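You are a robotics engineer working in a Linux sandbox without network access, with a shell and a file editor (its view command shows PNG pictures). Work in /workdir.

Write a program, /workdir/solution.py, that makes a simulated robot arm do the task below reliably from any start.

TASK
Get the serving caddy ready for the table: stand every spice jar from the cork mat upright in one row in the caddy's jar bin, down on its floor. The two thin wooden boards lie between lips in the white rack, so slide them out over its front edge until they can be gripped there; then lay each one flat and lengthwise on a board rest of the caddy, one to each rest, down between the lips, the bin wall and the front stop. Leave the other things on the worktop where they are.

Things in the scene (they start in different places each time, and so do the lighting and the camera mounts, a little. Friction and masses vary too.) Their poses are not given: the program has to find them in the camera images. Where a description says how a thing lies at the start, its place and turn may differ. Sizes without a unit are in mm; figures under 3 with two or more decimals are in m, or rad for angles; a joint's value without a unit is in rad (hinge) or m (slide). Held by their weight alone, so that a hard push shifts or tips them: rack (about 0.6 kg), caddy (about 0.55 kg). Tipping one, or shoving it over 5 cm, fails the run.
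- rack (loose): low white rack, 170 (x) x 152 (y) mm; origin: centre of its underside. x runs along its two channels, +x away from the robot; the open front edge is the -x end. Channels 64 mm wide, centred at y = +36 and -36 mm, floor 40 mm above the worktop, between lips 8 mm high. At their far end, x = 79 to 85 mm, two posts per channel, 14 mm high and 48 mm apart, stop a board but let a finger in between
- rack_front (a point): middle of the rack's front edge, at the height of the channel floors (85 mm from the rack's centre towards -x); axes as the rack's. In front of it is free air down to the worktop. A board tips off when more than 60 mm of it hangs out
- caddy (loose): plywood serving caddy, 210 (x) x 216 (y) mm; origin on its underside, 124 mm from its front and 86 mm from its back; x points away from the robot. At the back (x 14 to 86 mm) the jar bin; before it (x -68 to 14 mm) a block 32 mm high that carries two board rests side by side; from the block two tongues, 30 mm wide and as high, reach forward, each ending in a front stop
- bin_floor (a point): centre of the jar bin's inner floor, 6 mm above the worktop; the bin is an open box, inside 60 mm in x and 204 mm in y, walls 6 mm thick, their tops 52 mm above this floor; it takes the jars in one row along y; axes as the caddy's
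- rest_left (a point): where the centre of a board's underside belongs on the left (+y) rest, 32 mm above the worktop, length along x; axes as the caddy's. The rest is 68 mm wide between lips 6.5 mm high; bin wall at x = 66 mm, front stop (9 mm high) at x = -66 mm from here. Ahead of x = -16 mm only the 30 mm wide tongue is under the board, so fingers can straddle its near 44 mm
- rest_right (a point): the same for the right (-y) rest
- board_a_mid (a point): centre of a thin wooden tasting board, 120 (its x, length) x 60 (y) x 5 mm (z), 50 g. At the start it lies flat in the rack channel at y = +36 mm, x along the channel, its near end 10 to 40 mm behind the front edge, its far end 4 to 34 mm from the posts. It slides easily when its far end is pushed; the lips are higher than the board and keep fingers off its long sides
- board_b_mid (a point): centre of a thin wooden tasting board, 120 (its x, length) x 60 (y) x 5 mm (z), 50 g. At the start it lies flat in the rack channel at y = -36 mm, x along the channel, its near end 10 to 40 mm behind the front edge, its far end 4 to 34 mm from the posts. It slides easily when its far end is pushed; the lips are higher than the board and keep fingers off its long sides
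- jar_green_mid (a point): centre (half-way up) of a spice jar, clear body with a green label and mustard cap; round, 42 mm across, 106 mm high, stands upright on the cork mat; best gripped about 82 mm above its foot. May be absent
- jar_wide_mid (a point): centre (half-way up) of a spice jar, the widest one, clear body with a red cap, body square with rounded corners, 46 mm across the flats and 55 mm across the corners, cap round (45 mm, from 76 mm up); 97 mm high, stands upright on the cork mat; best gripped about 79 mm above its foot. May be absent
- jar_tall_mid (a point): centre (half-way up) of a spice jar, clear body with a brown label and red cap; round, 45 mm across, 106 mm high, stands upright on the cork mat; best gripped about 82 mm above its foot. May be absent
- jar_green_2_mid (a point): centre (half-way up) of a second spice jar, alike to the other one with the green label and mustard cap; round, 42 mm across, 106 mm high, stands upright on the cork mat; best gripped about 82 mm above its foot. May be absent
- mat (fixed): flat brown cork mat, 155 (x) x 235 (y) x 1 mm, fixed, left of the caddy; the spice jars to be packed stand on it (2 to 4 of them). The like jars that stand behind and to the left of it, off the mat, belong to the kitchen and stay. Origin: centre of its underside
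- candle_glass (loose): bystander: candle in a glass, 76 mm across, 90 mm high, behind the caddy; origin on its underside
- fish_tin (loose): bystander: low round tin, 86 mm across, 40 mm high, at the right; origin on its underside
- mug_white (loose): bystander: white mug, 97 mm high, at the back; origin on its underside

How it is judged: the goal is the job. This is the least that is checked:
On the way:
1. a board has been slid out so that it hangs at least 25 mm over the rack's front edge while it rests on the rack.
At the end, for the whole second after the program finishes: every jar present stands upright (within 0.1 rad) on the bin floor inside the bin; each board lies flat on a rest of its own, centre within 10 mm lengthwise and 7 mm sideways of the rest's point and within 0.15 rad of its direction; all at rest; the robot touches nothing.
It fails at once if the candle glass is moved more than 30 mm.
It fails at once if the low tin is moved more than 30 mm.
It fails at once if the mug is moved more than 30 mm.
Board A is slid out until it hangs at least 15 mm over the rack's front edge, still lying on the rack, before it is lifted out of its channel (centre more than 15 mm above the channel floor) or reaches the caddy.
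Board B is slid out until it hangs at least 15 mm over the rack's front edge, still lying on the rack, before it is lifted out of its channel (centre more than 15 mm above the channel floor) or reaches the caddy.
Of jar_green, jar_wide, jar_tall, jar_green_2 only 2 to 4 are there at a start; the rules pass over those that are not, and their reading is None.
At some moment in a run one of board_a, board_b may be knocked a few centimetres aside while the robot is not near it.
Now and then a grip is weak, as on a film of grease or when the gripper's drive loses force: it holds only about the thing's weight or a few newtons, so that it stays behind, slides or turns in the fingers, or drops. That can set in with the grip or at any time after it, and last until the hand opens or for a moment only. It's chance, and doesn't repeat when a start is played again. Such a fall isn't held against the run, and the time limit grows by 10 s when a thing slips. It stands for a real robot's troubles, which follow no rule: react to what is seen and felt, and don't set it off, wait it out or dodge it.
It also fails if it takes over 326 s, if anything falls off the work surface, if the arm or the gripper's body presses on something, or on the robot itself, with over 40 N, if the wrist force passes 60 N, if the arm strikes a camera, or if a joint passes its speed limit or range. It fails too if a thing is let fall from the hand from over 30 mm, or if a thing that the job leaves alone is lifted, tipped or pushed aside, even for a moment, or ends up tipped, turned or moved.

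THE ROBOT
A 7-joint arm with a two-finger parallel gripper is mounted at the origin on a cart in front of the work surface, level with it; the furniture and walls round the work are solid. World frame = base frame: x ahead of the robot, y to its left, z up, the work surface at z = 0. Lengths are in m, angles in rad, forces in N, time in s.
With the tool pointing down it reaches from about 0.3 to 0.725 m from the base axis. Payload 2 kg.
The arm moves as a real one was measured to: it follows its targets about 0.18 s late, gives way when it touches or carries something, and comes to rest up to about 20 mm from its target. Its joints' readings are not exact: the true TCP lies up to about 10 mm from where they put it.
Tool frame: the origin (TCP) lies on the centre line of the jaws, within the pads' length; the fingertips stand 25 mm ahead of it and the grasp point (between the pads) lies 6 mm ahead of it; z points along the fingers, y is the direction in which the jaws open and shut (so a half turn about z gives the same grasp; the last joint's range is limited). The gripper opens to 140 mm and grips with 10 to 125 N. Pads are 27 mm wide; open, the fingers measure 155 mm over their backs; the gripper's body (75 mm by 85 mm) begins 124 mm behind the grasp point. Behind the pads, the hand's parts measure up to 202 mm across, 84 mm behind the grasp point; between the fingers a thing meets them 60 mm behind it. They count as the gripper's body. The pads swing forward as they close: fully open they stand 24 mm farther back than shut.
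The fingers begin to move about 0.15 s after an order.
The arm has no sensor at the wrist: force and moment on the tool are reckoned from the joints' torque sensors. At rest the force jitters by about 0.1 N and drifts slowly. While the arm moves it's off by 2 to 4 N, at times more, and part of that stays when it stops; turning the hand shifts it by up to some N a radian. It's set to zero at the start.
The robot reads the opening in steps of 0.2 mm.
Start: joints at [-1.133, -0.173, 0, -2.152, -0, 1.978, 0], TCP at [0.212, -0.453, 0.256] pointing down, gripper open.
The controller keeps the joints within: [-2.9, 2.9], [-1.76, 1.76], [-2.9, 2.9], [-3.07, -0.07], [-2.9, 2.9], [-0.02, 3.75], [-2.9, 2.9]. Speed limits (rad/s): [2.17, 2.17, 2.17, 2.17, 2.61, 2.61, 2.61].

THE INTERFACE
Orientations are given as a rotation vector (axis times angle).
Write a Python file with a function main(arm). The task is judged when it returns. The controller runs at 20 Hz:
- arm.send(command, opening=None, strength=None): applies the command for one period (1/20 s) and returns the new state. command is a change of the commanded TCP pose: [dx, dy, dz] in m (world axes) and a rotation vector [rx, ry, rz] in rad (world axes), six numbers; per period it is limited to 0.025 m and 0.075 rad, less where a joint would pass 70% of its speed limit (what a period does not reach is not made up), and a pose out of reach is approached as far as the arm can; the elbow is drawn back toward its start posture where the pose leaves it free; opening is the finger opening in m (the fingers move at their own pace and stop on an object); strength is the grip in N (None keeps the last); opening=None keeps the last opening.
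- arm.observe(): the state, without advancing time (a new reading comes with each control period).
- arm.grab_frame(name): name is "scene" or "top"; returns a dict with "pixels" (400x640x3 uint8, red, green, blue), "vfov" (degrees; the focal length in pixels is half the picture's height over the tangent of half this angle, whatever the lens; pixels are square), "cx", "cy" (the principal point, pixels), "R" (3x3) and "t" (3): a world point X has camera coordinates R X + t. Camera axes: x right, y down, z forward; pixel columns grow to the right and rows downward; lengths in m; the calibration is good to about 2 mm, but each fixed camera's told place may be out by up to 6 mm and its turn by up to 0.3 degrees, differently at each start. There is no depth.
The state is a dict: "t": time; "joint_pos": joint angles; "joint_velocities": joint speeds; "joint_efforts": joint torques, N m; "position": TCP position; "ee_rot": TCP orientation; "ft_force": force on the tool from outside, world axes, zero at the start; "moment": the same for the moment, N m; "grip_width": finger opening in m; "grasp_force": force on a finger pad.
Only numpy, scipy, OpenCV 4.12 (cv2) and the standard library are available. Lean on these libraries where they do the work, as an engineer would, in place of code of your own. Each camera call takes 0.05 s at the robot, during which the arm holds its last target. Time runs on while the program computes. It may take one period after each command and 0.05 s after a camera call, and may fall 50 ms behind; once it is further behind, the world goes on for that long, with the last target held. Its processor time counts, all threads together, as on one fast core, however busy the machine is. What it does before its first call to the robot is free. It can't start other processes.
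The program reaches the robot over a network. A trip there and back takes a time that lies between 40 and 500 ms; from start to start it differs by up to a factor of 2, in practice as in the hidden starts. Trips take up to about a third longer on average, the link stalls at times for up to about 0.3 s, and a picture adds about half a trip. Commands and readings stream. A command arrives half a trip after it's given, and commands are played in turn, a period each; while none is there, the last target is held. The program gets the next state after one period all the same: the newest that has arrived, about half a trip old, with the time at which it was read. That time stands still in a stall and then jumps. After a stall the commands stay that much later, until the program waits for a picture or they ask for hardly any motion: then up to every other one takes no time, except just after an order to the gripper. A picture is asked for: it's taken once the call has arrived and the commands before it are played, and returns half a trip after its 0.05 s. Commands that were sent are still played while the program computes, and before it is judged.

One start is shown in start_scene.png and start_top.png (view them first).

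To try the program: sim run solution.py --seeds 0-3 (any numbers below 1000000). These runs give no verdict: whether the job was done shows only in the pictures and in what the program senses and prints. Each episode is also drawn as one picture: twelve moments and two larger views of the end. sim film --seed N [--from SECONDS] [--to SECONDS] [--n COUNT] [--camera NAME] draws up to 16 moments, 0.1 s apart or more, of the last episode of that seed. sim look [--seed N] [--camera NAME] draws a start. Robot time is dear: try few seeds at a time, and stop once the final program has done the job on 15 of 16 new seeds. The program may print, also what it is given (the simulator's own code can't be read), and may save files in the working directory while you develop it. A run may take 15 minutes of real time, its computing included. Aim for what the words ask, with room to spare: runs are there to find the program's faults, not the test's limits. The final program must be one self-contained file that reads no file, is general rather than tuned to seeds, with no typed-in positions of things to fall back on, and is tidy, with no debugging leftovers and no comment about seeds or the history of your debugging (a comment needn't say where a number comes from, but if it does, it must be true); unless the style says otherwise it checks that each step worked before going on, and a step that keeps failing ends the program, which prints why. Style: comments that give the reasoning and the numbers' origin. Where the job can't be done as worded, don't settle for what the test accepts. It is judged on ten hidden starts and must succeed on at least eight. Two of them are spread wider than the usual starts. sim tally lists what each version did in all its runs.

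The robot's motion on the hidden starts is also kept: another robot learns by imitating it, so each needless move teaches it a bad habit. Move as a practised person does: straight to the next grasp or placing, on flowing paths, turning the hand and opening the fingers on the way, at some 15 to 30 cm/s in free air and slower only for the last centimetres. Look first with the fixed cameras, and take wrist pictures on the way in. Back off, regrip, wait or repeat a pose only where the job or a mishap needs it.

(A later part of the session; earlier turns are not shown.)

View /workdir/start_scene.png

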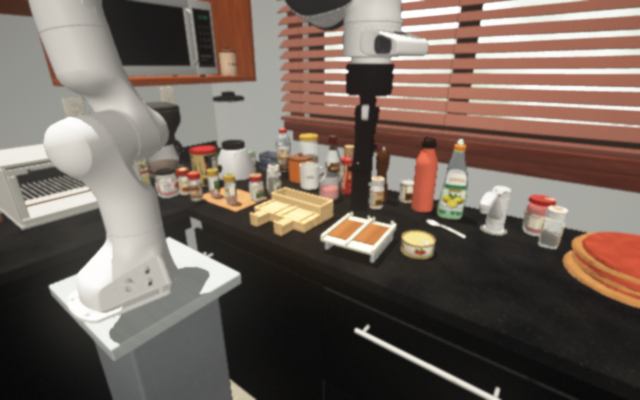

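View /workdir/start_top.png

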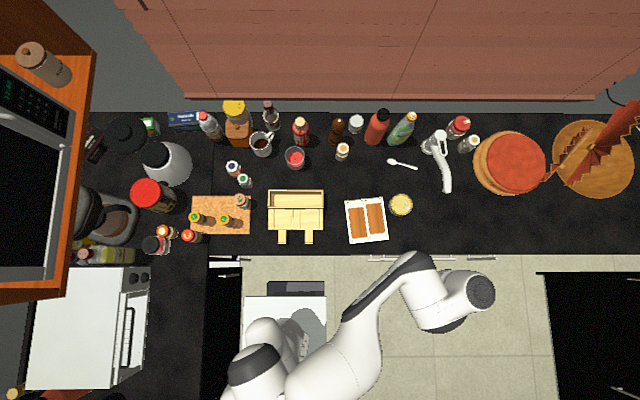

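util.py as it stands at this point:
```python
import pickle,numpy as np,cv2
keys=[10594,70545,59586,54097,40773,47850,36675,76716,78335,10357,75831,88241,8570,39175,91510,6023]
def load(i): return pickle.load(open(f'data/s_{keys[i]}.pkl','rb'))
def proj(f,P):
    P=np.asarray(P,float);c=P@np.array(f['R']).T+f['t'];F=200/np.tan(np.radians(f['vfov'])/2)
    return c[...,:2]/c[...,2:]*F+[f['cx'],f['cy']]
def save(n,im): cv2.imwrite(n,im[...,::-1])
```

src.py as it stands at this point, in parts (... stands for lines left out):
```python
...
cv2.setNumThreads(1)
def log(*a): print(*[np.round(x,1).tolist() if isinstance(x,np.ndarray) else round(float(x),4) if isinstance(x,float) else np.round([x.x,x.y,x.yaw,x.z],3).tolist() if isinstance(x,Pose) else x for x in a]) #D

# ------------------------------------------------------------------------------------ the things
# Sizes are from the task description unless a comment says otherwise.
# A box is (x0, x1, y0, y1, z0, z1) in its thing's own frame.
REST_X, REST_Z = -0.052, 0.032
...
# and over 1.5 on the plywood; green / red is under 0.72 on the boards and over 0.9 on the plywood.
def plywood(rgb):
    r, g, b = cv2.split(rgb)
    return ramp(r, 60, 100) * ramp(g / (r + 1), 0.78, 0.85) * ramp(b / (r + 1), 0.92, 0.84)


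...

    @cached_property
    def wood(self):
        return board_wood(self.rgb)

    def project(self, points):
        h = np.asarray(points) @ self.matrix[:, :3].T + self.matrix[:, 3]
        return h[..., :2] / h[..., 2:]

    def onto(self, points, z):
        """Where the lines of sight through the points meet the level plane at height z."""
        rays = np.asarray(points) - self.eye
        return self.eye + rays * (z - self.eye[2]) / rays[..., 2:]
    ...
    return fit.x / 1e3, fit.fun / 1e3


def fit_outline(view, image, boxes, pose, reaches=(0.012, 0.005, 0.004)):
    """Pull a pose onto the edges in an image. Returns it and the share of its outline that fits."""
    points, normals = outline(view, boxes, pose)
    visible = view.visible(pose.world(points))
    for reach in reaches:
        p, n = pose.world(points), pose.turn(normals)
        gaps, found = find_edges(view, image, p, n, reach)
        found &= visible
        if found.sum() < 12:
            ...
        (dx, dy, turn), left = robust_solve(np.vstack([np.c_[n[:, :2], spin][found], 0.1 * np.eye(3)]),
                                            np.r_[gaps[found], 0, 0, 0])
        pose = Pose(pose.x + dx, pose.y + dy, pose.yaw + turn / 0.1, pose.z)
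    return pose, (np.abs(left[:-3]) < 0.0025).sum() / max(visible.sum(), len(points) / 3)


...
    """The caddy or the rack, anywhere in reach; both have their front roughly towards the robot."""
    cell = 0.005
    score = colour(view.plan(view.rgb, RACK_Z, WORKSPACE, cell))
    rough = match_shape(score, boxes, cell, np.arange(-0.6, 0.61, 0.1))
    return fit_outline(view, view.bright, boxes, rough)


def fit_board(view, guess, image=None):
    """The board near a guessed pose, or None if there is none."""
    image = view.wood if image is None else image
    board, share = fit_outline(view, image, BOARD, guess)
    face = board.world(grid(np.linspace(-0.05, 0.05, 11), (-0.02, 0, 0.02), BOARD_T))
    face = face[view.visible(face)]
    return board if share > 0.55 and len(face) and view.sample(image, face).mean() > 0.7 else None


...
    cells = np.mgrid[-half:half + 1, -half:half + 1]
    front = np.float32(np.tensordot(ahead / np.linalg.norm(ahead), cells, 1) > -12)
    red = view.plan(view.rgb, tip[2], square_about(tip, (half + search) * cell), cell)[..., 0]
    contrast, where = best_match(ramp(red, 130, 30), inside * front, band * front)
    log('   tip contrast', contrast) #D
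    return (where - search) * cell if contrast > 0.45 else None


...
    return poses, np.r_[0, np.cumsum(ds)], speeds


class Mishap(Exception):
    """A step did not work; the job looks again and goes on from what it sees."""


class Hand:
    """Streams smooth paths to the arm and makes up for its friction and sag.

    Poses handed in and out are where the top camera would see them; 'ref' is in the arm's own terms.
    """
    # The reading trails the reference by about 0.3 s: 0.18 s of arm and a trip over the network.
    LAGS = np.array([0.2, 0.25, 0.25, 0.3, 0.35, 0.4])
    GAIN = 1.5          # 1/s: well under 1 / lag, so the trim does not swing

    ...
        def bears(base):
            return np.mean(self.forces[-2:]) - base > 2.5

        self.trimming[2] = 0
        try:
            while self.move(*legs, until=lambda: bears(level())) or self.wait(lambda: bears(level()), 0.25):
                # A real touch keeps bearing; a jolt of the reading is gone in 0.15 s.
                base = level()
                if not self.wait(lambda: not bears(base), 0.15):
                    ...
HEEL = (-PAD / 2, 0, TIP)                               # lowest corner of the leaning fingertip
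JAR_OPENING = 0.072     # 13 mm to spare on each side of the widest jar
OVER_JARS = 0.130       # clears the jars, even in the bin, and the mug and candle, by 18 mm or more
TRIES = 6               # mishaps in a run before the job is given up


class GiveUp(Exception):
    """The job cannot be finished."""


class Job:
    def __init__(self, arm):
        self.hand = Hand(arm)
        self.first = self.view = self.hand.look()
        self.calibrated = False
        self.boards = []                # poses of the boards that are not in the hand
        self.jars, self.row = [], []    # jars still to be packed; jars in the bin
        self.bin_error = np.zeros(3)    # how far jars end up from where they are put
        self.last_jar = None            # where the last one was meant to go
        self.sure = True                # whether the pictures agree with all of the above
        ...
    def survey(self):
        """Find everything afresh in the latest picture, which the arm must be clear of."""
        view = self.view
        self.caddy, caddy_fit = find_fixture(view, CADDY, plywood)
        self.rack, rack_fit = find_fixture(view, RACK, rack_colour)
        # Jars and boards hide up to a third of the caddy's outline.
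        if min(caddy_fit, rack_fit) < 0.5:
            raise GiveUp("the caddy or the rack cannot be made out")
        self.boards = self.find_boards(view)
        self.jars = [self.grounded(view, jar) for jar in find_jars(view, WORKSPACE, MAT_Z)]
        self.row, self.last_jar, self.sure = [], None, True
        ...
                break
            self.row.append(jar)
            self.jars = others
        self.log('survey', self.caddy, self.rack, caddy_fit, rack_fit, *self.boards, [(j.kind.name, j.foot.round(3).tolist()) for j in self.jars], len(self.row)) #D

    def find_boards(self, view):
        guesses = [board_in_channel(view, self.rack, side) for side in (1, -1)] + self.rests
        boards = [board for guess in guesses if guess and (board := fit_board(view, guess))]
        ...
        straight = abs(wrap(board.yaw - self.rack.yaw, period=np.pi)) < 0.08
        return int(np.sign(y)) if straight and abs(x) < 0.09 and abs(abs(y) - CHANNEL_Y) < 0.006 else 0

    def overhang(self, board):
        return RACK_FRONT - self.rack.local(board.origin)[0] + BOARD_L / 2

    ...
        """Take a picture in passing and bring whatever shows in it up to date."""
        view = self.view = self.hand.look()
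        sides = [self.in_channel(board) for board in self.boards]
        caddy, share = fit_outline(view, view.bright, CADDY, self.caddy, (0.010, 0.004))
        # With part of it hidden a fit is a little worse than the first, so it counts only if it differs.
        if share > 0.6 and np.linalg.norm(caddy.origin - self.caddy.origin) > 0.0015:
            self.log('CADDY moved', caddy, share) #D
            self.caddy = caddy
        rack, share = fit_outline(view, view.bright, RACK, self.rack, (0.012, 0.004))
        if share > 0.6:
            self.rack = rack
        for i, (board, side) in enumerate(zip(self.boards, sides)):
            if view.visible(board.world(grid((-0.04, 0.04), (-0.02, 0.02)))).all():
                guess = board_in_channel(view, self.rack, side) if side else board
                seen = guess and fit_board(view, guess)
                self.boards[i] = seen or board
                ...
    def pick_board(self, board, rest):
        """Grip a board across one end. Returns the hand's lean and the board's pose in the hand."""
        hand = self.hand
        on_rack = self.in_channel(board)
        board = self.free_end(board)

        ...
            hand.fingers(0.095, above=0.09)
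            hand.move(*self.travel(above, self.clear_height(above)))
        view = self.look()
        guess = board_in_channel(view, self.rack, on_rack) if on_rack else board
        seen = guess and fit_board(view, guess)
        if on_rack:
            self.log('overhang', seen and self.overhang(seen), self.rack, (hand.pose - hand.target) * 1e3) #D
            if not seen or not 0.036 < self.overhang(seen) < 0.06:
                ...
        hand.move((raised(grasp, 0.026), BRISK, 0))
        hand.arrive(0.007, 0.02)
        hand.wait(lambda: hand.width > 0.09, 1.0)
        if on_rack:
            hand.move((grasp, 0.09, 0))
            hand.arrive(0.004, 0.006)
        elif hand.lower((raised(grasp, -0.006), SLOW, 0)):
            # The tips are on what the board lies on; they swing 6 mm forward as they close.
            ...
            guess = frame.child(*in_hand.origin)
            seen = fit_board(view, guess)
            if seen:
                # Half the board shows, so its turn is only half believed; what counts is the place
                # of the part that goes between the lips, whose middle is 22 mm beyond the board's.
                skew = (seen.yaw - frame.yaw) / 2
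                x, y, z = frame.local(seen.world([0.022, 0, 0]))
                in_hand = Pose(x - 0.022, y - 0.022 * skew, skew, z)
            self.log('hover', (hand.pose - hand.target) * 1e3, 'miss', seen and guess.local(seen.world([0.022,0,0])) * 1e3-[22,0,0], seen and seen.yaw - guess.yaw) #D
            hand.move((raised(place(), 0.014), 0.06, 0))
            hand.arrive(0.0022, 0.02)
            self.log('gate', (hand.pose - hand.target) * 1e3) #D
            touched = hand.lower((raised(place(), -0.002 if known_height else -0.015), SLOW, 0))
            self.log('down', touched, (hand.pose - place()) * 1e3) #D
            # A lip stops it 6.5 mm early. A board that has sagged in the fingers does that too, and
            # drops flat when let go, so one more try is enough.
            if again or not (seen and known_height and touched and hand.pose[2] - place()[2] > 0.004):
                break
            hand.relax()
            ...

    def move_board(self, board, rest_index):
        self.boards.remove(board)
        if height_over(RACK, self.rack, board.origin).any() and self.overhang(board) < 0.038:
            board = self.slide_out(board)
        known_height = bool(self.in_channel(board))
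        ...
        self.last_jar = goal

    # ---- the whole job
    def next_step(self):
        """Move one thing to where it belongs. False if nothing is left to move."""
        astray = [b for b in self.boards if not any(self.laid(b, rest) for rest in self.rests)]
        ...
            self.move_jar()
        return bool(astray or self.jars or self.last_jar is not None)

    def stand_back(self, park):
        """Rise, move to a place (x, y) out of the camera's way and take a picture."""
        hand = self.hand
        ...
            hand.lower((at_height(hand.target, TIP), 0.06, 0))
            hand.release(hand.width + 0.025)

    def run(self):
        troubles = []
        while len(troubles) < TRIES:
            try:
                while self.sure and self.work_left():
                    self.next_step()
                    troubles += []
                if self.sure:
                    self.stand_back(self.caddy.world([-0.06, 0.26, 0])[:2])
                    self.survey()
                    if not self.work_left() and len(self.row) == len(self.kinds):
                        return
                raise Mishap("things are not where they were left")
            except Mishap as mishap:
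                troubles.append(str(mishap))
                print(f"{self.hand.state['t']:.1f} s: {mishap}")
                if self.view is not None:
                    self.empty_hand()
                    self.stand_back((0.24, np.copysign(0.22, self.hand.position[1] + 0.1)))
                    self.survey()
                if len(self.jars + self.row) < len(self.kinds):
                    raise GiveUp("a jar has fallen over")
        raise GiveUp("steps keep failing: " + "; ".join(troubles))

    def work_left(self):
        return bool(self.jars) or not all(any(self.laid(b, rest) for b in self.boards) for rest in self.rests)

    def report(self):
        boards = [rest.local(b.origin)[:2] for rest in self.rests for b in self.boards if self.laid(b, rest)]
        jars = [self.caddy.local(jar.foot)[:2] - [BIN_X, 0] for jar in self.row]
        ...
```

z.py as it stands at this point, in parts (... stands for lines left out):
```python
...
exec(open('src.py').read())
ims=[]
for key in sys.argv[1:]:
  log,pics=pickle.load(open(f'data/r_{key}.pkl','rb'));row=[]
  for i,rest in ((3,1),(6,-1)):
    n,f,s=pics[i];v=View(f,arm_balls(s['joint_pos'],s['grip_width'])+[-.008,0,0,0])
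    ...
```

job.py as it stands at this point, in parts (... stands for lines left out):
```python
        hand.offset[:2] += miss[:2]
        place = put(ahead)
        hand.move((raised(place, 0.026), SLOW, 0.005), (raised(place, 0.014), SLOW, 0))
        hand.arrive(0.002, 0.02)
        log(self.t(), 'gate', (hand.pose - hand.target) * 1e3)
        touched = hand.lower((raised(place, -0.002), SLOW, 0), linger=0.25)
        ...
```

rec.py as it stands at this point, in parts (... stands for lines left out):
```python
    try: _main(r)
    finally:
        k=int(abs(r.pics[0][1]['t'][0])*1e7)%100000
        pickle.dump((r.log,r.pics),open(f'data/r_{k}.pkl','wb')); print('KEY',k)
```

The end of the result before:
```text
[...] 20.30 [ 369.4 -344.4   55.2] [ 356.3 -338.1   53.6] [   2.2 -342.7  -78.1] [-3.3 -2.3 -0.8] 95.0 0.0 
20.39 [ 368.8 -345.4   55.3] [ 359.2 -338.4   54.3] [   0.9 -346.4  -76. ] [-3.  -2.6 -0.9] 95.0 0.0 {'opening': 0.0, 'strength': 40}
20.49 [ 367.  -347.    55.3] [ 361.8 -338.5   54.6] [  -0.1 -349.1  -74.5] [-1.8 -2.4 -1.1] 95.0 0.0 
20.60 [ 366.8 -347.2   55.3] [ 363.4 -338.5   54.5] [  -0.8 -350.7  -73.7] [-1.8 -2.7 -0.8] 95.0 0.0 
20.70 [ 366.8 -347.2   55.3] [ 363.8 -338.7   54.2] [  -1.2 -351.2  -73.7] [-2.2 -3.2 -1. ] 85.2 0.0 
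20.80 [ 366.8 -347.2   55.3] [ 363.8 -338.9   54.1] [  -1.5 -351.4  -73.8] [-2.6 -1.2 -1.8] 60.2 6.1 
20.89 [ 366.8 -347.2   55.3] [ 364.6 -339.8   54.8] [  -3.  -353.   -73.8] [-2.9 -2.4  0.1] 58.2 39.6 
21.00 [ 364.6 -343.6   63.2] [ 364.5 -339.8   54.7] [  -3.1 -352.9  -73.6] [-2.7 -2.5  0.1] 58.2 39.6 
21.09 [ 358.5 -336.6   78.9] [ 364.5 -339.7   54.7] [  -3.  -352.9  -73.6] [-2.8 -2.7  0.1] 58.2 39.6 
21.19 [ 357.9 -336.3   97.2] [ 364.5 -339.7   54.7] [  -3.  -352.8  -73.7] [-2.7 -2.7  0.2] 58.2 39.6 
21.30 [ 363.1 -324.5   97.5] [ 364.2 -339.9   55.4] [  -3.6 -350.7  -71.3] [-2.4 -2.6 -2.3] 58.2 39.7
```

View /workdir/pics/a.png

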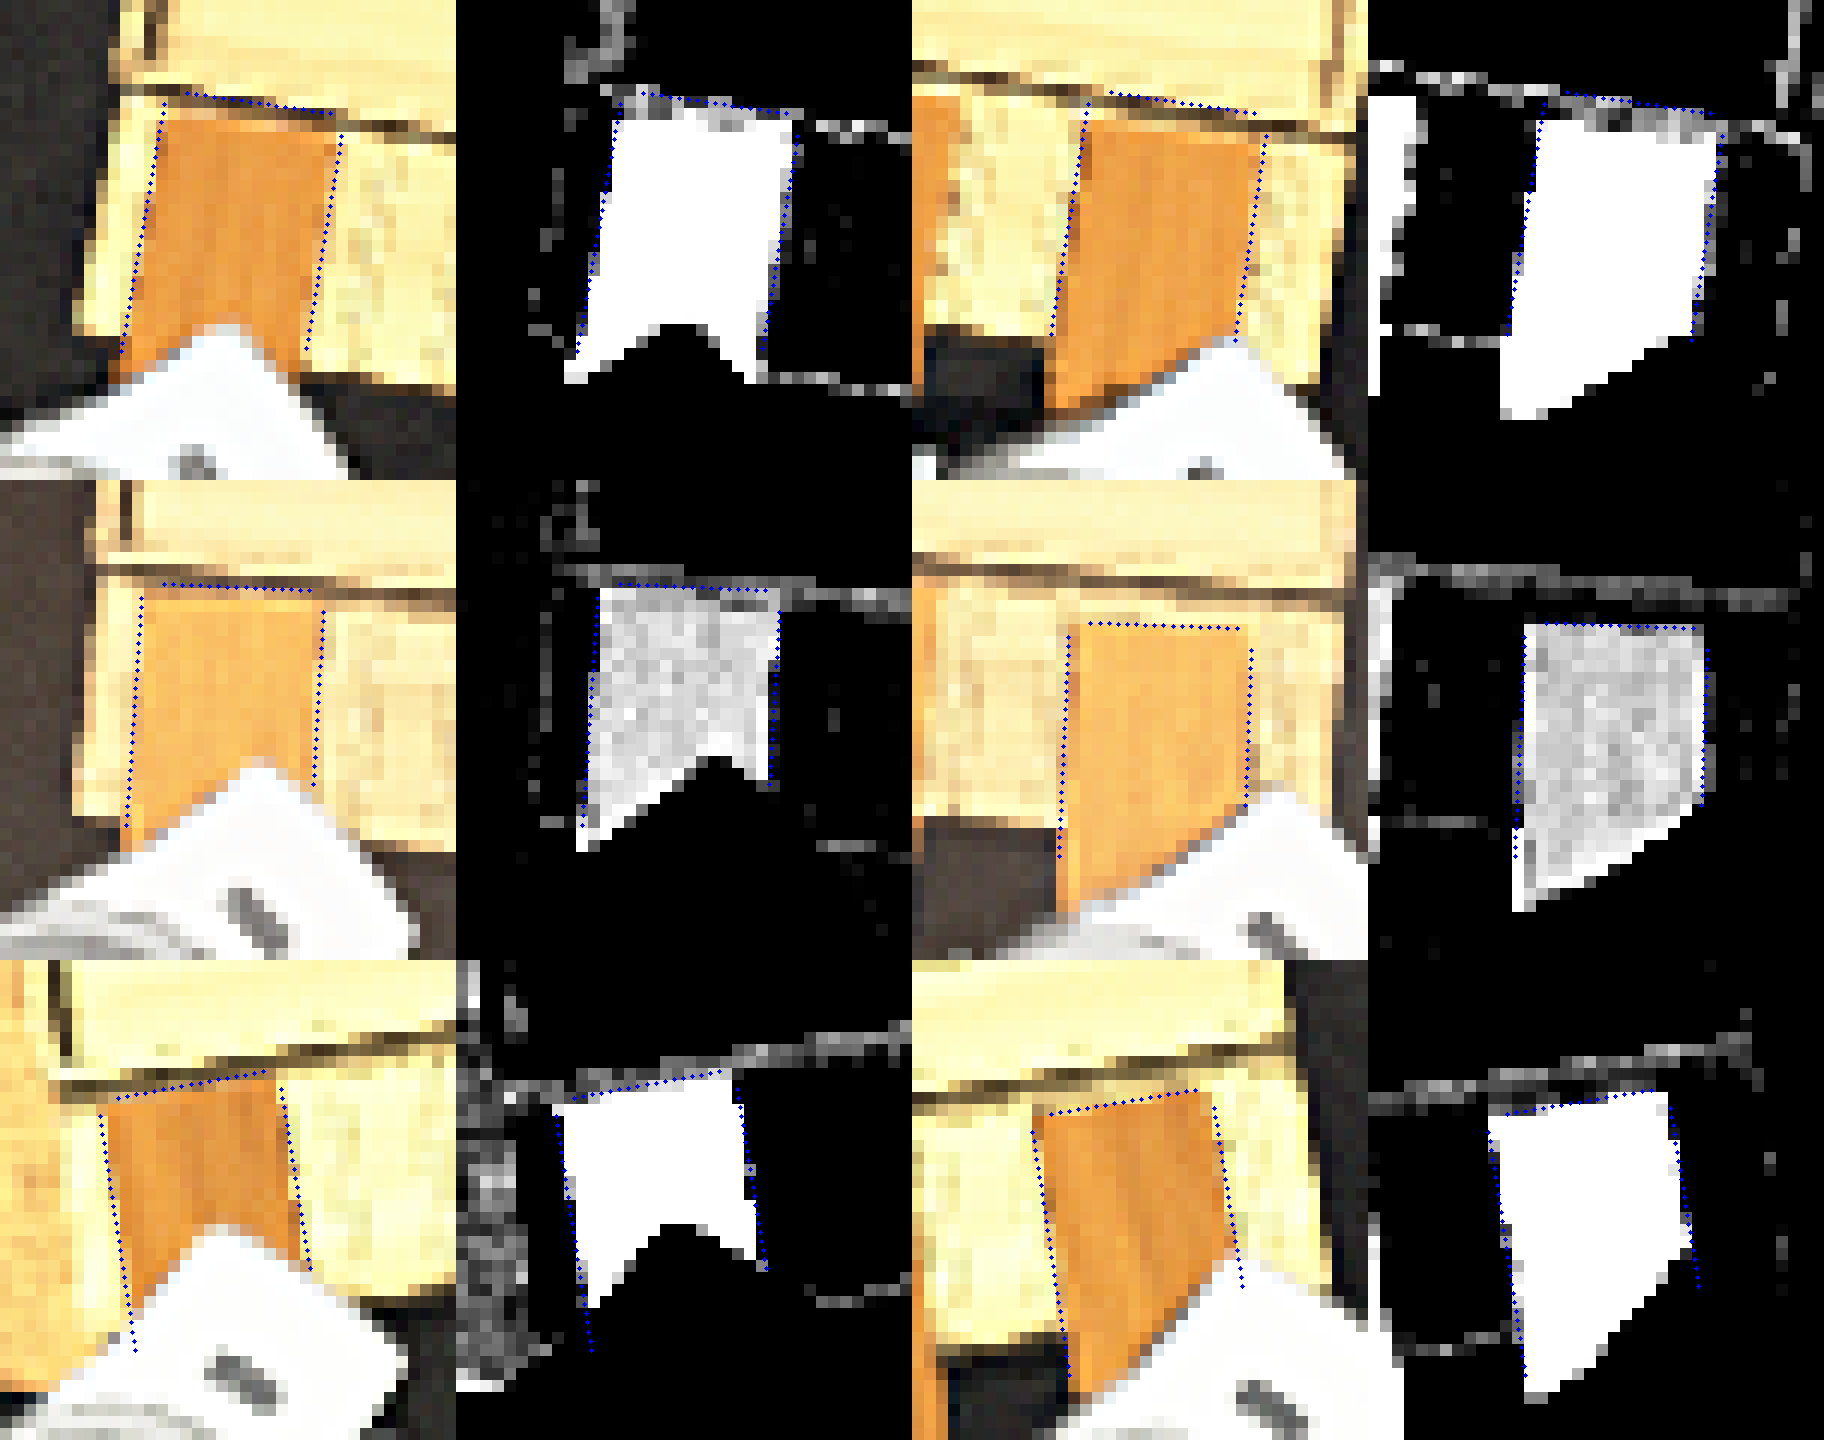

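```bash
cd /workdir; python3 - <<'E'
s=open('src.py').read()
s=s.replace('''        return board_wood(self.rgb)

''','''        return board_wood(self.rgb)

    @cached_property
    def orange(self):
        """About 1 on a board. Unlike a ratio it changes evenly across an edge, so it places edges best."""
        return (self.rgb[..., 0] - self.rgb[..., 1]) / 70

''')
s=s.replace('''    image = view.wood if image is None else image
    board, share = fit_outline(view, image, BOARD, guess)''','''    board, share = fit_outline(view, view.orange if image is None else image, BOARD, guess)''').replace("view.sample(image, face).mean() > 0.7","view.sample(view.wood, face).mean() > 0.55")
s=s.replace('''def fit_outline(view, image, boxes, pose, reaches=(0.012, 0.005, 0.004)):
    """Pull a pose onto the edges in an image. Returns it and the share of its outline that fits."""
    points, normals = outline(view, boxes, pose)
    visible = view.visible(pose.world(points))
    for reach in reaches:
        p, n = pose.world(points), pose.turn(normals)
''','''def fit_outline(view, image, boxes, pose):
    """Pull a pose onto the edges in an image. Returns it and the share of its outline that fits."""
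    points, normals = outline(view, boxes, pose)
    in_view = view.visible(pose.world(points))
    for reach in (0.012, 0.005, 0.004):
        p, n = pose.world(points), pose.turn(normals)
        # An edge counts only where the image is low beyond it, not where other things lie over it.
        visible = in_view & (view.sample(image, p + (reach + 0.002) * n) < 0.55)
''').replace(", self.caddy, (0.010, 0.004))",", self.caddy)").replace(", self.rack, (0.012, 0.004))",", self.rack)").replace("len(points) / 3)","len(points) * 0.4)")
s=s.replace("best_match(ramp(red, 130, 30),","best_match(ramp(red - np.percentile(red, 5), 110, 10),")
open('src.py','w').write(s)
E
cat > z6.py <<'E'
from util import *
exec(open('src.py').read())
for key in (70545,59586,54097,40773,47850,76716,78335,36675,10357):
  lg,pics=pickle.load(open(f'data/r_{key}.pkl','rb'))
  V=[View(f,arm_balls(s['joint_pos'],s['grip_width'])+[-.008,.003,0,0]) for n,f,s in pics]
  c,q0=find_fixture(V[0],CADDY,plywood);c2,q=find_fixture(V[-1],CADDY,plywood);r,qr=find_fixture(V[0],RACK,rack_colour)
  print(key,'caddy',round(q0,2),round(q,2),((c2.origin-c.origin)*1e3).round(1),round(c2.yaw-c.yaw,3),'rack',round(qr,2),[round(fit_outline(v,v.bright,RACK,r)[1],2) for v in V[1:7]])
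  for i in (1,4):
    s=pics[i][2];p=s['position'];print('   ',find_fingertip(V[i],p+np.r_[-.01*p[:2]/np.linalg.norm(p[:2]),-.005],Rotation.from_rotvec(s['ee_rot'])))
  for side,i in((1,3),(-1,6)):
    g=c.child(REST_X-.003,side*REST_Y,REST_Z+.025);h,qh=fit_outline(V[i],V[i].orange,BOARD,g);o=[g.local(h.origin)[:2]*1e3,h.yaw-g.yaw,qh,'|']
    g=c.child(REST_X,side*REST_Y,REST_Z)
    for k in (i+1,i+2,-1):
      e,q2=fit_outline(V[k],V[k].orange,BOARD,g);o+=[g.local(e.origin)[:2]*1e3,round(e.yaw-g.yaw,3),round(q2,2),'|']
    log('   ',*o)
E
python3 z6.py; python3 z.py 47850 36675 10357 >/dev/null
```

View /workdir/pics/a.png

```text
70545 caddy 0.99 0.99 [-0.3 -0.   0. ] -0.001 rack 0.98 [np.float64(0.96), np.float64(0.98), np.float64(0.97), np.float64(0.75), np.float64(0.99), np.float64(0.97)]
   tip contrast 0.7632
    [-0.003  0.01 ]
   tip contrast 0.7547
    [-0.004  0.01 ]
    [3.3, -3.6] 0.0033 1.0 | [1.0, 0.7] 0.013 1.0 | [1.0, 0.7] 0.012 1.0 | [1.1, 0.7] 0.014 1.0 |
    [2.4, -2.7] 0.0143 1.0 | [-1.8, -3.0] -0.01 1.0 | [-1.8, -3.1] -0.011 1.0 | [-6.6, 3.9] -0.021 1.0 |
59586 caddy 0.98 0.94 [-0.3  0.   0. ] 0.003 rack 0.96 [np.float64(0.94), np.float64(0.97), np.float64(0.96), np.float64(0.95), np.float64(0.97), np.float64(0.96)]
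   tip contrast 0.7716
    [0.006 0.001]
   tip contrast 0.7832
    [0.005 0.001]
    [5.1, -2.4] -0.0262 1.0 | [-0.8, 1.9] -0.042 0.99 | [-0.8, 1.9] -0.044 0.99 | [-0.5, 2.1] -0.042 1.0 |
    [3.8, -3.4] -0.0419 0.9118 | [-2.0, 2.0] -0.033 0.94 | [-1.9, 1.9] -0.038 0.88 | [-7.9, 2.5] -0.009 1.0 |
54097 caddy 0.99 1.0 [-0.  -0.1  0. ] 0.0 rack 0.97 [np.float64(0.98), np.float64(0.96), np.float64(0.97), np.float64(0.94), np.float64(0.97), np.float64(0.96)]
   tip contrast 0.771
    [ 0.002 -0.003]
   tip contrast 0.7897
    [ 0.003 -0.003]
    [3.1, -6.3] -0.0282 1.0 | [-1.3, 0.5] -0.036 1.0 | [-1.3, 0.4] -0.035 1.0 | [-1.3, 0.5] -0.035 1.0 |
    [0.6, -5.7] -0.0282 0.9836 | [1.0, 1.1] -0.046 1.0 | [-2.1, 3.4] -0.013 1.0 | [-2.1, 3.5] -0.011 1.0 |
40773 caddy 1.0 1.0 [-0.1 -0.1  0. ] -0.0 rack 0.98 [np.float64(0.96), np.float64(0.95), np.float64(0.95), np.float64(0.93), np.float64(0.95), np.float64(0.93)]
   tip contrast 0.7071
    [-0.007  0.005]
   tip contrast 0.6742
    [-0.006  0.005]
    [11.7, -3.5] 0.0072 1.0 | [2.7, 0.4] 0.024 0.94 | [2.8, 0.4] 0.024 0.92 | [2.5, 0.4] 0.026 0.96 |
    [6.1, -4.9] -0.0013 0.9661 | [1.6, 2.3] -0.005 1.0 | [1.7, 2.3] -0.004 1.0 | [2.0, 2.4] -0.004 0.95 |
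47850 caddy 0.97 0.81 [ 0.5 -0.4  0. ] 0.004 rack 1.0 [np.float64(0.97), np.float64(0.97), np.float64(1.0), np.float64(0.7), np.float64(0.98), np.float64(0.99)]
   tip contrast 0.7354
    [0.001 0.003]
   tip contrast 0.754
    [0.    0.003]
    [-1.7, 4.2] 0.0263 1.0 | [-2.3, -1.0] 0.008 0.96 | [-2.3, -0.9] 0.007 0.96 | [-2.2, -1.1] 0.014 0.97 |
    [-3.2, -0.7] 0.0298 0.9385 | [-5.1, -1.8] 0.036 1.0 | [-4.9, -1.9] 0.036 1.0 | [-5.0, -1.9] 0.037 1.0 |
76716 caddy 1.0 0.99 [-0.2  0.1  0. ] -0.001 rack 0.96 [np.float64(0.93), np.float64(0.97), np.float64(0.98), np.float64(0.94), np.float64(0.98), np.float64(0.98)]
   tip contrast 0.8104
    [0.004 0.003]
   tip contrast 0.8122
    [0.004 0.003]
    [2.2, -5.1] 0.0019 1.0 | [-2.2, 0.6] -0.008 0.99 | [-2.2, 0.7] -0.007 1.0 | [-7.6, -3.0] -0.032 1.0 |
    [1.0, -4.0] -0.0017 1.0 | [-2.2, -3.0] -0.019 1.0 | [-2.4, -3.1] -0.021 1.0 | [-2.3, -3.1] -0.021 1.0 |
78335 caddy 0.97 0.58 [-55.3 304.3   0. ] 0.057 rack 0.96 [np.float64(0.98), np.float64(0.97), np.float64(0.96), np.float64(0.95), np.float64(0.97), np.float64(0.96)]
   tip contrast 0.6809
    [0.001 0.001]
   tip contrast 0.7093
    [-0.001  0.   ]
    [3.3, -5.4] -0.0043 0.8772 | [4.3, -1.9] -0.013 0.99 | [4.0, -1.8] -0.015 1.0 | [4.5, -1.9] -0.011 0.98 |
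    [1.8, -7.4] -0.0371 0.9254 | [2.7, 3.8] 0.004 1.0 | [2.9, 3.9] 0.008 0.96 | [3.1, 4.0] 0.009 0.93 |
36675 caddy 0.99 1.0 [ 0.  -0.3  0. ] 0.002 rack 0.98 [np.float64(0.88), np.float64(0.97), np.float64(0.96), np.float64(0.57), np.float64(0.98), np.float64(0.95)]
   tip contrast 0.7454
    [ 0.004 -0.001]
   tip contrast 0.8144
    [ 0.004 -0.001]
    [2.2, 5.4] 0.0426 0.9836 | [-0.6, -4.1] 0.021 0.86 | [-0.3, -4.1] 0.019 0.94 | [0.1, 3.6] -0.004 0.99 |
    [-8.8, 0.4] 0.0397 0.9692 | [4.1, 2.7] 0.025 0.96 | [3.7, 2.4] 0.02 1.0 | [3.7, 2.3] 0.017 1.0 |
10357 caddy 0.95 0.9 [ 1.1 -0.4  0. ] 0.019 rack 0.98 [np.float64(0.95), np.float64(0.98), np.float64(0.96), np.float64(0.66), np.float64(0.98), np.float64(0.97)]
   tip contrast 0.7228
    [0.009 0.004]
   tip contrast 0.7058
    [0.009 0.004]
    [-2.4, 4.7] 0.02 0.9206 | [0.3, 0.4] -0.005 0.99 | [0.2, 0.5] -0.003 0.99 | [0.9, -0.2] 0.009 0.98 |
    [-8.0, -0.0] 0.0212 0.9155 | [4.6, -0.3] 0.029 0.99 | [4.6, -0.3] 0.028 0.97 | [-5.7, 2.4] -0.037 1.0 |
```

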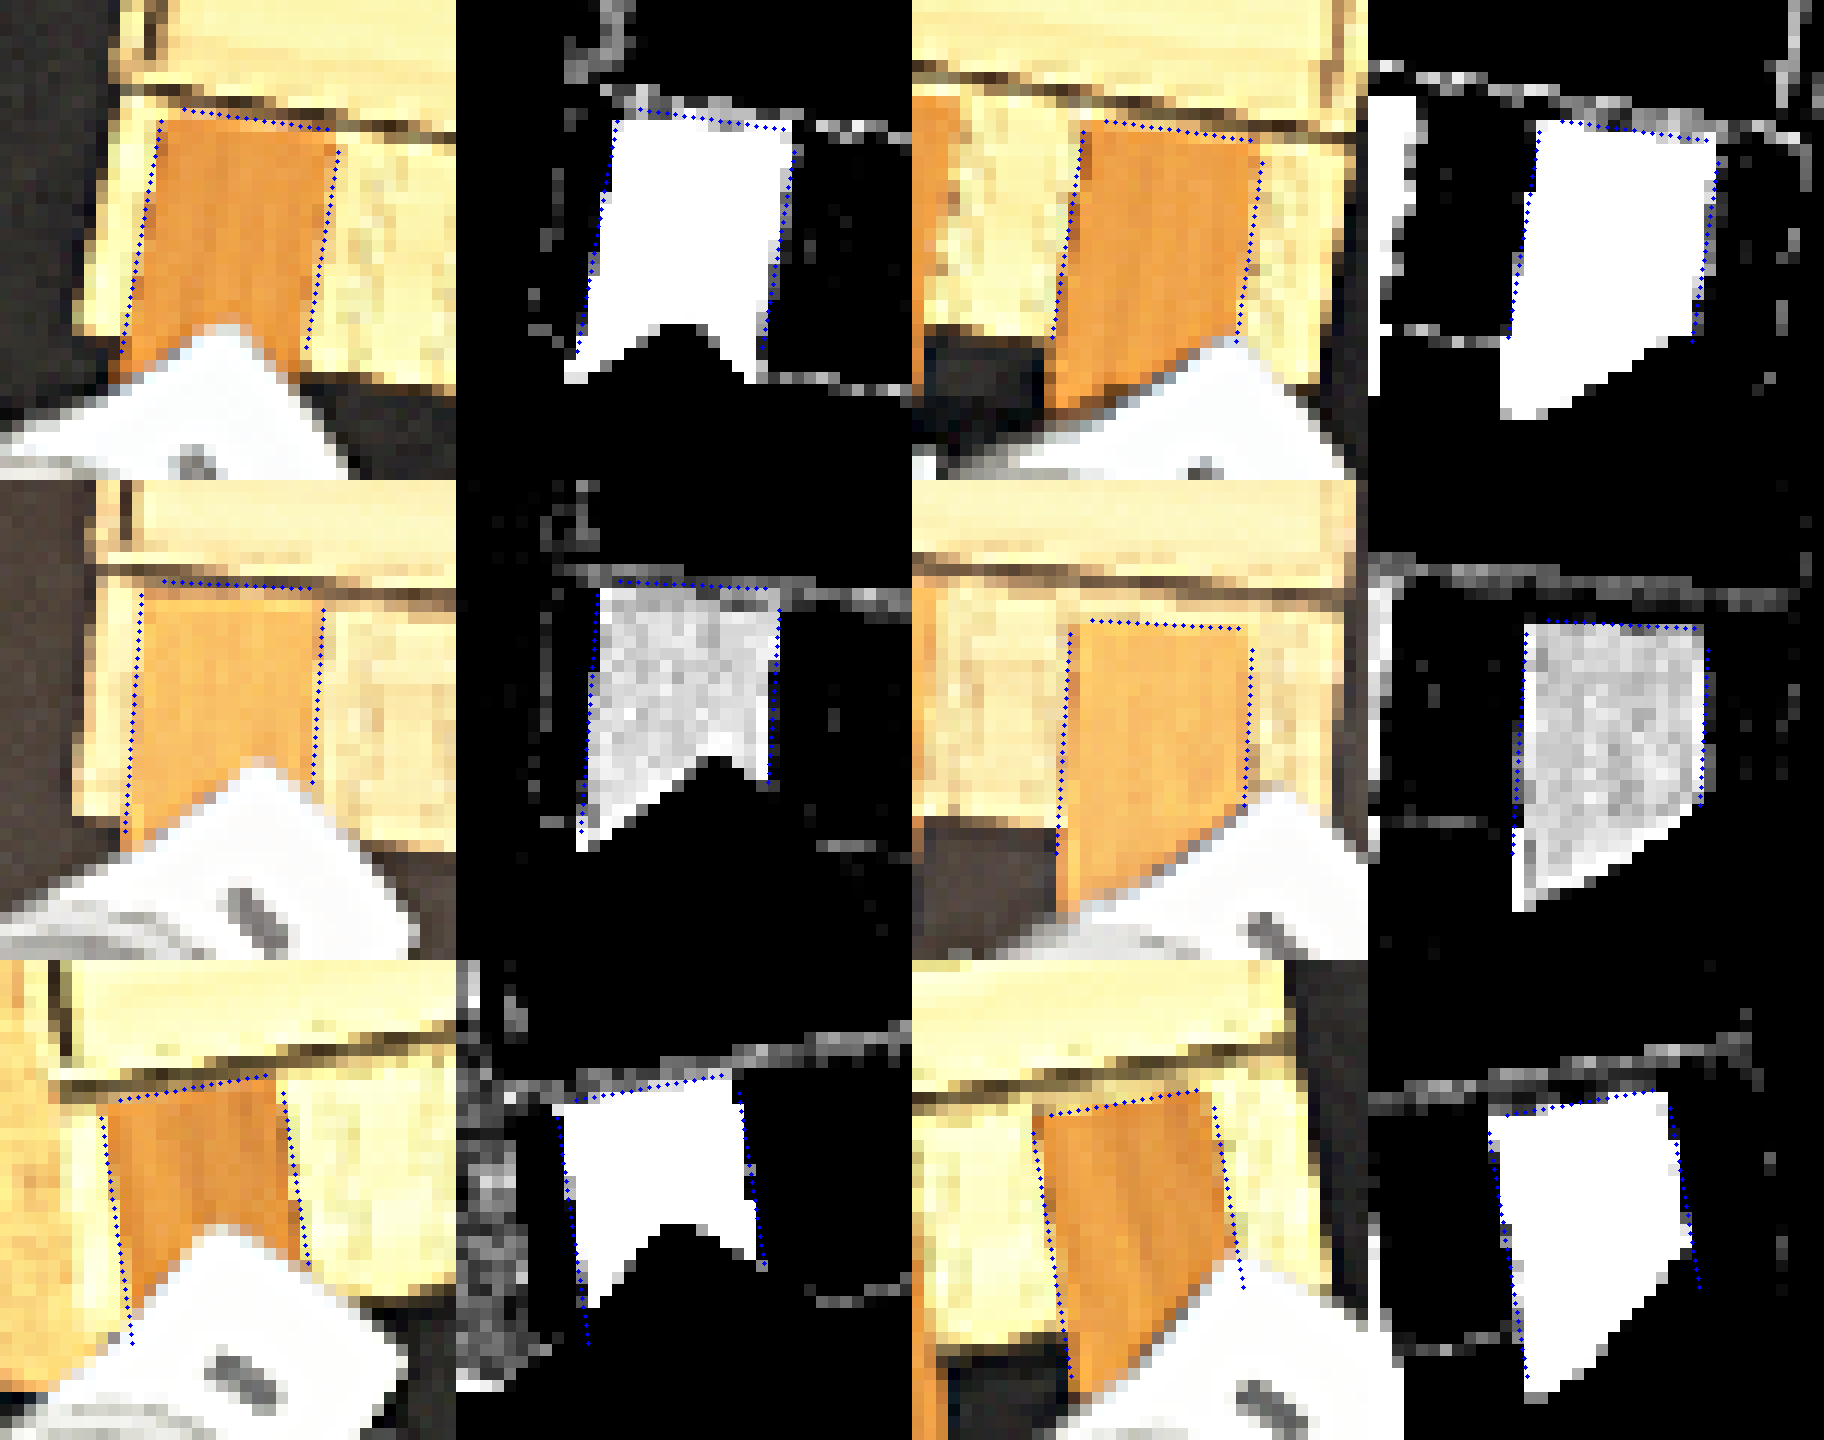

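```bash
cd /workdir; python3 - <<'E'
s=open('src.py').read()
def rep(a,b):
    global s
    assert a in s,a
    s=s.replace(a,b)
rep("ramp(g / (r + 1), 0.78, 0.85) * ramp(b / (r + 1), 0.92, 0.84)","ramp(g / (r + 1), 0.80, 0.88) * ramp(b / (r + 1), 0.92, 0.84)")
rep('''    rough = match_shape(score, boxes, cell, np.arange(-0.6, 0.61, 0.1))
    return fit_outline(view, view.bright, boxes, rough)
''','''    for _ in range(2):
        rough = match_shape(score, boxes, cell, np.arange(-0.6, 0.61, 0.1))
        pose, share = fit_outline(view, view.bright, boxes, rough)
        if share > 0.8:
            return pose
        # In a bright light the mat has nearly the caddy's colour and size: strike it out.
        row, col = np.round((rough.origin[:2] - WORKSPACE[::2]) / cell).astype(int).tolist()
        cv2.circle(score, (col, row), 16, 0, -1)
    raise GiveUp("the caddy or the rack cannot be made out")
''')
rep('''class GiveUp(Exception):
    """The job cannot be finished."""


''','')
rep('''class Mishap(Exception):
    """A step did not work; the job looks again and goes on from what it sees."""


''','')
rep('''
# ------------------------------------------------------------------------------------ the things''','''

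class Mishap(Exception):
    """A step did not work; the job looks again and goes on from what it sees."""


class GiveUp(Exception):
    """The job cannot be finished."""


# ------------------------------------------------------------------------------------ the things''')
rep('''        self.calibrated = False
''','''        self.caddy = find_fixture(self.view, CADDY, plywood)
        self.rack = find_fixture(self.view, RACK, rack_colour)
        self.calibrated = False         # whether the fingertip has been seen
''')
a=s.index("        self.caddy, caddy_fit");b=s.index("        self.boards = self.find_boards")
s=s[:a]+"        self.follow_fixtures(view)\n"+s[b:]
rep(", caddy_fit, rack_fit, *self.b",", *self.b")
a=s.index("        caddy, share = fit_outline");b=s.index("        for i, (board, side) in")
s=s[:a]+"        self.follow_fixtures(view)\n"+s[b:]
rep('''    def find_boards(self''','''    def follow_fixtures(self, view):
        """The caddy and the rack are loose, and may have been nudged since the last picture."""
        def follow(boxes, old):
            pose, share = fit_outline(view, view.bright, boxes, old)
            if share < 0.8:     # it may have gone further than one fit reaches
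                pose, share = fit_outline(view, view.bright, boxes, pose)
            # A partly hidden thing is fitted a little worse, so under 1.5 mm the old pose is kept.
            rim = grid((-0.08, 0.08), (-0.08, 0.08))
            return pose if share > 0.7 and np.abs(pose.world(rim) - old.world(rim)).max() > 0.0015 else old

        self.caddy, self.rack = follow(CADDY, self.caddy), follow(RACK, self.rack)

    def find_boards(self''')
rep('''Half the board shows, so its turn is only half believed; what counts is the place
                # of the part that goes between the lips, whose middle is 22 mm beyond the board's.
                skew = (seen.yaw - frame.yaw) / 2''','''Only half the board shows, so its turn is not wholly believed; what counts is the
                # place of the part that goes between the lips, centred 22 mm beyond the board's middle.
                skew = 0.75 * (seen.yaw - frame.yaw)''')
rep("if again or not (seen and known_height and touched and hand.pose[2] - place()[2] > 0.004):","if again or not (seen and known_height and hand.pose[2] - place()[2] > 0.0038):")
rep("            touched = hand.lower((raised(place(), -0.002 if","            touched = \\ #D\n            hand.lower((raised(place(), -0.002 if".replace(" \\ #D\n"," None #D\n"))
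rep('''            while self.move(*legs, until=lambda: bears(level())) or self.wait(lambda: bears(level()), 0.25):
''','''            while self.move(*legs, until=lambda: bears(level())) or (self.wait(over, 0.7) and bears(level())):
''')
rep('''        self.trimming[2] = 0
        try:''','''        def over():
            return bears(level()) or self.position[2] < self.target[2] + 0.004

        self.trimming[2] = 0
        try:''')
rep("self.bin_error = np.zeros(3)    # how far jars end up from where they are put","""# How far jars end up from where they are put. In practice the first was 2 to 3 mm too far
        # from the base; each jar seen in the bin improves on that.
        self.bin_error = np.array([0.002, 0, 0])""")
rep("hand.arrive(0.004, 0.006)","hand.arrive(0.005, 0.006)")
rep("hand.arrive(0.0022, 0.02)","hand.arrive(0.002, 0.02)")
rep("contrast > 0.45","contrast > 0.5")
a=s.index("    def next_step");b=s.index("    def stand_back")
s=s[:a]+'''    def free_rests(self):
        return [i for i, rest in enumerate(self.rests) if not any(self.laid(b, rest) for b in self.boards)]

    def next_step(self):
        """Move one thing to where it belongs: a board if the way is free, else a jar."""
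        astray = [b for b in self.boards if not any(self.laid(b, rest) for rest in self.rests)]
        if astray:
            # A board that is in the way goes first: one that is loose, then one that sticks out.
            board = max(astray, key=lambda b: (not self.in_channel(b), self.overhang(b) > 0, b.y))
            nearby = [i for i in self.free_rests() if np.linalg.norm(self.rests[i].origin - board.origin) < 0.05]
            usable = [i for i in nearby or self.free_rests() if not self.rest_blocked(self.rests[i])]
            if usable and (self.calibrated or self.on_rack(board)):
                self.move_board(board, usable[0])
                return
        if not (self.jars and self.calibrated):
            raise GiveUp("the boards lie so that the job cannot go on")
        self.move_jar()

'''+s[b:]
rep('''        if height_over(RACK, self.rack, board.origin).any() and self.overhang(board) < 0.038:''','''        if self.on_rack(board) and self.overhang(board) < 0.038:''')
rep('''    def overhang(self''','''    def on_rack(self, board):
        return height_over(RACK, self.rack, board.origin).any()

    def overhang(self''')
s=s.replace("on_rack = self.in_channel(board)","side = self.in_channel(board)").replace("self.rack, on_rack) if on_rack else","self.rack, side) if side else").replace("        if on_rack:","        if side:")
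a=s.index("    def run(self)");b=s.index("    def report")
s=s[:a]+'''    def run(self):
        troubles, steps = [], 0
        while self.jars or self.free_rests():
            try:
                self.next_step()
                if not self.sure:
                    raise Mishap("things are not where they were left")
                if not (self.jars or self.free_rests()):
                    self.stand_back(self.caddy.world([-0.06, 0.26, 0])[:2])
                    self.survey()
            except Mishap as mishap:
                print(f"{self.hand.state['t']:.1f} s: {mishap}")
                troubles.append(str(mishap))
                self.empty_hand()
                self.stand_back((0.24, np.copysign(0.22, self.hand.position[1] + 0.1)))
                self.survey()
            steps += 1
            if steps > len(self.kinds) + 2 + TRIES:
                raise GiveUp("steps keep failing: " + ("; ".join(troubles) or "things do not stay in place"))
        if len(self.row) < len(self.kinds):
            raise GiveUp("a jar is missing from the bin and cannot be seen standing")

'''+s[b:]
rep("# mishaps in a run before","# extra steps in a run before")
open('src.py','w').write(s)
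E
cat > gf.py <<'E'
from util import *; import glob,sys
for fn in ([f'data/r_{k}.pkl' for k in sys.argv[1:]] or glob.glob('data/r_*')):
  lg,p=pickle.load(open(fn,'rb'));A=np.array([(s['t'],s['grip_width'],s['grasp_force']) for c,k,s in lg]);o=[]
  on=None
  for i,(c,k,s) in enumerate(lg):
    if k and k['opening']==0:on=i
    elif k and on is not None:
      seg=A[on+12:i];on=None
      if len(seg) and seg[0,1]>.02:o.append('%.0f: w%.1f-%.1f f%.0f-%.0f'%(seg[0,0],seg[:,1].min()*1e3,seg[:,1].max()*1e3,seg[:,2].min(),seg[:,2].max()))
  print(fn,*o,sep=' | ')
E
python3 gf.py; cat src.py rec.py > dev.py; sim run dev.py --seeds 10-15 > o2.txt;  grep -E "^seed|peaks|s: |Done|Stopped|KEY|Error|File|UNSURE|hover|jar error" o2.txt | cut -c1-220
```

```text
data/r_78335.pkl | 1: w-0.0-51.1 f0-5 | 8: w57.5-58.2 f39-46 | 21: w58.4-58.4 f40-40 | 30: w39.7-39.7 f39-43 | 37: w39.7-39.7 f39-42
data/r_76716.pkl | 1: w-0.0-48.8 f0-5 | 8: w58.0-58.0 f40-40 | 14: w-0.0-47.1 f0-7 | 21: w58.2-58.2 f40-40 | 29: w39.7-39.7 f40-40 | 37: w43.0-43.0 f39-40
data/r_36675.pkl | 1: w0.0-51.1 f0-3 | 8: w58.2-58.2 f40-41 | 20: w58.2-58.2 f40-41 | 28: w43.0-43.0 f39-40 | 36: w39.7-39.7 f39-40 | 44: w39.7-39.7 f39-40 | 53: w43.5-43.5 f40-43
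data/r_59586.pkl | 1: w-0.0-44.8 f0-5 | 8: w58.4-58.4 f40-40 | 20: w58.2-58.2 f40-40 | 29: w45.3-45.3 f40-40 | 36: w43.0-43.0 f40-40 | 43: w39.7-39.7 f39-40 | 51: w39.7-39.7 f39-43
data/r_47850.pkl | 1: w0.0-55.1 f0-4 | 8: w58.0-58.0 f40-41 | 21: w58.2-58.2 f40-41 | 30: w39.7-39.7 f39-43 | 37: w43.0-43.0 f39-40 | 45: w39.7-39.7 f39-40
data/r_10357.pkl | 1: w-0.0-51.1 f0-4 | 8: w58.2-58.2 f40-42 | 20: w58.0-58.0 f41-42 | 28: w39.7-39.7 f39-40 | 34: w43.0-43.0 f39-41
data/r_40773.pkl | 1: w0.0-44.8 f0-5 | 9: w58.0-58.0 f41-41 | 20: w58.2-58.2 f40-40 | 28: w43.0-43.0 f39-41 | 35: w39.7-39.7 f39-39 | 44: w39.9-39.9 f39-40
data/r_70545.pkl | 1: w-0.0-46.8 f0-5 | 8: w58.0-58.0 f40-40 | 20: w58.0-58.0 f40-41 | 28: w39.7-39.7 f39-40 | 35: w48.4-48.4 f40-43 | 43: w43.0-43.0 f40-40 | 50: w39.7-39.7 f39-40
data/r_54097.pkl | 1: w-0.0-44.8 f0-5 | 8: w58.4-58.4 f40-41 | 20: w58.4-58.4 f40-40 | 29: w43.0-43.0 f39-40 | 36: w39.7-39.7 f39-42 | 44: w43.5-43.5 f40-41 | 52: w39.7-39.7 f39-42
seed 10: ran (52.58 s, 0.19 s of it while the program computed)
  peaks (forces smoothed over 0.04 s; joint_speed as a share of its limit): {'wrist_N': 9.7, 'joint_speed': 0.44}
    [10.8] hover [1.8, 1.0, -1.6, 0.4, -0.4] miss [-0.1, -0.9, 0.0] -0.0017
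    [22.9] hover [-2.3, 0.2, -1.3, -1.1, -6.3] miss [-1.6, -1.8, 0.0] -0.0033
    [35.7] jar error [0.8, 0.4, 0.0]
    [44.8] jar error [1.5, -2.1, 0.0]
    Done. Boards from their rests' points (mm): [[4.3, -3.0], [3.2, -0.8]] Jars from the bin's middle (mm): [[1.0, -61.0], [1.0, -3.0], [-1.0, 63.0]]
    KEY 75831
seed 11: ran (44.47 s, 0.2 s of it while the program computed)
  peaks (forces smoothed over 0.04 s; joint_speed as a share of its limit): {'wrist_N': 11.1, 'joint_speed': 0.59}
    [10.4] hover [-2.6, 0.1, -2.0, -2.1, -7.3] miss [-0.5, 0.2, 0.0] -0.0209
    [22.3] hover [-4.4, -1.4, 0.2, -5.6, -8.2] miss [-0.3, -1.3, 0.0] -0.0048
    [36.2] jar error [0.9, -0.4, 0.0]
    Done. Boards from their rests' points (mm): [[0.9, -2.7], [3.8, 1.9]] Jars from the bin's middle (mm): [[1.0, -42.0], [-1.0, 45.0]]
    KEY 88241
seed 12: ran (56.83 s, 0.2 s of it while the program computed)
  peaks (forces smoothed over 0.04 s; joint_speed as a share of its limit): {'wrist_N': 8.82, 'joint_speed': 0.55}
    [10.0] hover [1.2, 1.5, -0.7, -7.2, -3.6] miss [1.1, 0.2, 0.0] 0.0144
    [20.7] hover [-2.6, 0.7, -1.2, -1.9, -6.7] miss [1.9, 0.5, 0.0] 0.023
    [33.5] jar error [0.8, -0.6, 0.0]
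    [41.4] jar error [2.1, -2.6, 0.0]
    [49.2] jar error [0.6, -0.8, 0.0]
    Done. Boards from their rests' points (mm): [[3.9, 1.5], [1.1, -0.7]] Jars from the bin's middle (mm): [[1.0, -77.0], [2.0, -30.0], [1.0, 20.0], [-3.0, 76.0]]
    KEY 8570
seed 13: ran (55.34 s, 0.28 s of it while the program computed)
  peaks (forces smoothed over 0.04 s; joint_speed as a share of its limit): {'wrist_N': 12.37, 'joint_speed': 0.52}
    [10.0] hover [1.7, 2.6, -1.4, -2.0, -4.6] miss [1.0, 1.3, 0.0] 0.0062
    [21.4] hover [1.1, 2.3, -0.2, -6.0, -1.4] miss [1.0, 0.7, 0.0] 0.0207
    [35.0] jar error [-0.2, 1.2, 0.0]
    35.8 s: the thing slipped from the fingers
    [48.1] jar error [1.4, -3.8, 0.0]
    Done. Boards from their rests' points (mm): [[1.3, 3.5], [2.2, -0.4]] Jars from the bin's middle (mm): [[-0.0, -62.0], [2.0, -4.0], [-3.0, 63.0]]
    KEY 39175
seed 14: ran (56.7 s, 0.23 s of it while the program computed)
  peaks (forces smoothed over 0.04 s; joint_speed as a share of its limit): {'wrist_N': 8.87, 'joint_speed': 0.44}
    [10.1] hover [3.3, 4.0, -0.7, -7.2, 0.7] miss [-2.6, 1.2, 0.0] 0.0209
    [21.5] hover [2.6, -0.1, -0.4, -2.2, -0.3] miss [1.3, 1.8, 0.0] 0.0304
    [33.8] jar error [-0.3, -0.4, 0.0]
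    [41.8] jar error [-0.2, -0.8, 0.0]
    [49.4] jar error [-0.5, 0.1, 0.0]
    Done. Boards from their rests' points (mm): [[3.9, -1.5], [-6.9, 3.0]] Jars from the bin's middle (mm): [[-0.0, -75.0], [-0.0, -27.0], [-1.0, 20.0], [-2.0, 68.0]]
    KEY 91510
seed 15: ran (42.08 s, 0.18 s of it while the program computed)
  peaks (forces smoothed over 0.04 s; joint_speed as a share of its limit): {'wrist_N': 11.32, 'joint_speed': 0.51}
    [9.9] hover [2.3, 0.7, -1.0, -1.0, -4.0] miss [0.8, 3.3, 0.0] 0.0166
    [21.1] hover [-2.1, 1.4, -1.4, -3.9, -6.9] miss [0.3, 1.5, 0.0] 0.0463
    [34.3] jar error [0.6, -0.2, 0.0]
    Done. Boards from their rests' points (mm): [[2.4, -2.5], [3.7, -4.3]] Jars from the bin's middle (mm): [[1.0, -42.0], [-3.0, 45.0]]
    KEY 6023
seed 10 drawn, picture: /workdir/pics/film_41_10.png
seed 11 drawn, picture: /workdir/pics/film_41_11.png
seed 12 drawn, picture: /workdir/pics/film_41_12.png
seed 13 drawn, picture: /workdir/pics/film_41_13.png
seed 14 drawn, picture: /workdir/pics/film_41_14.png
seed 15 drawn, picture: /workdir/pics/film_41_15.png
```

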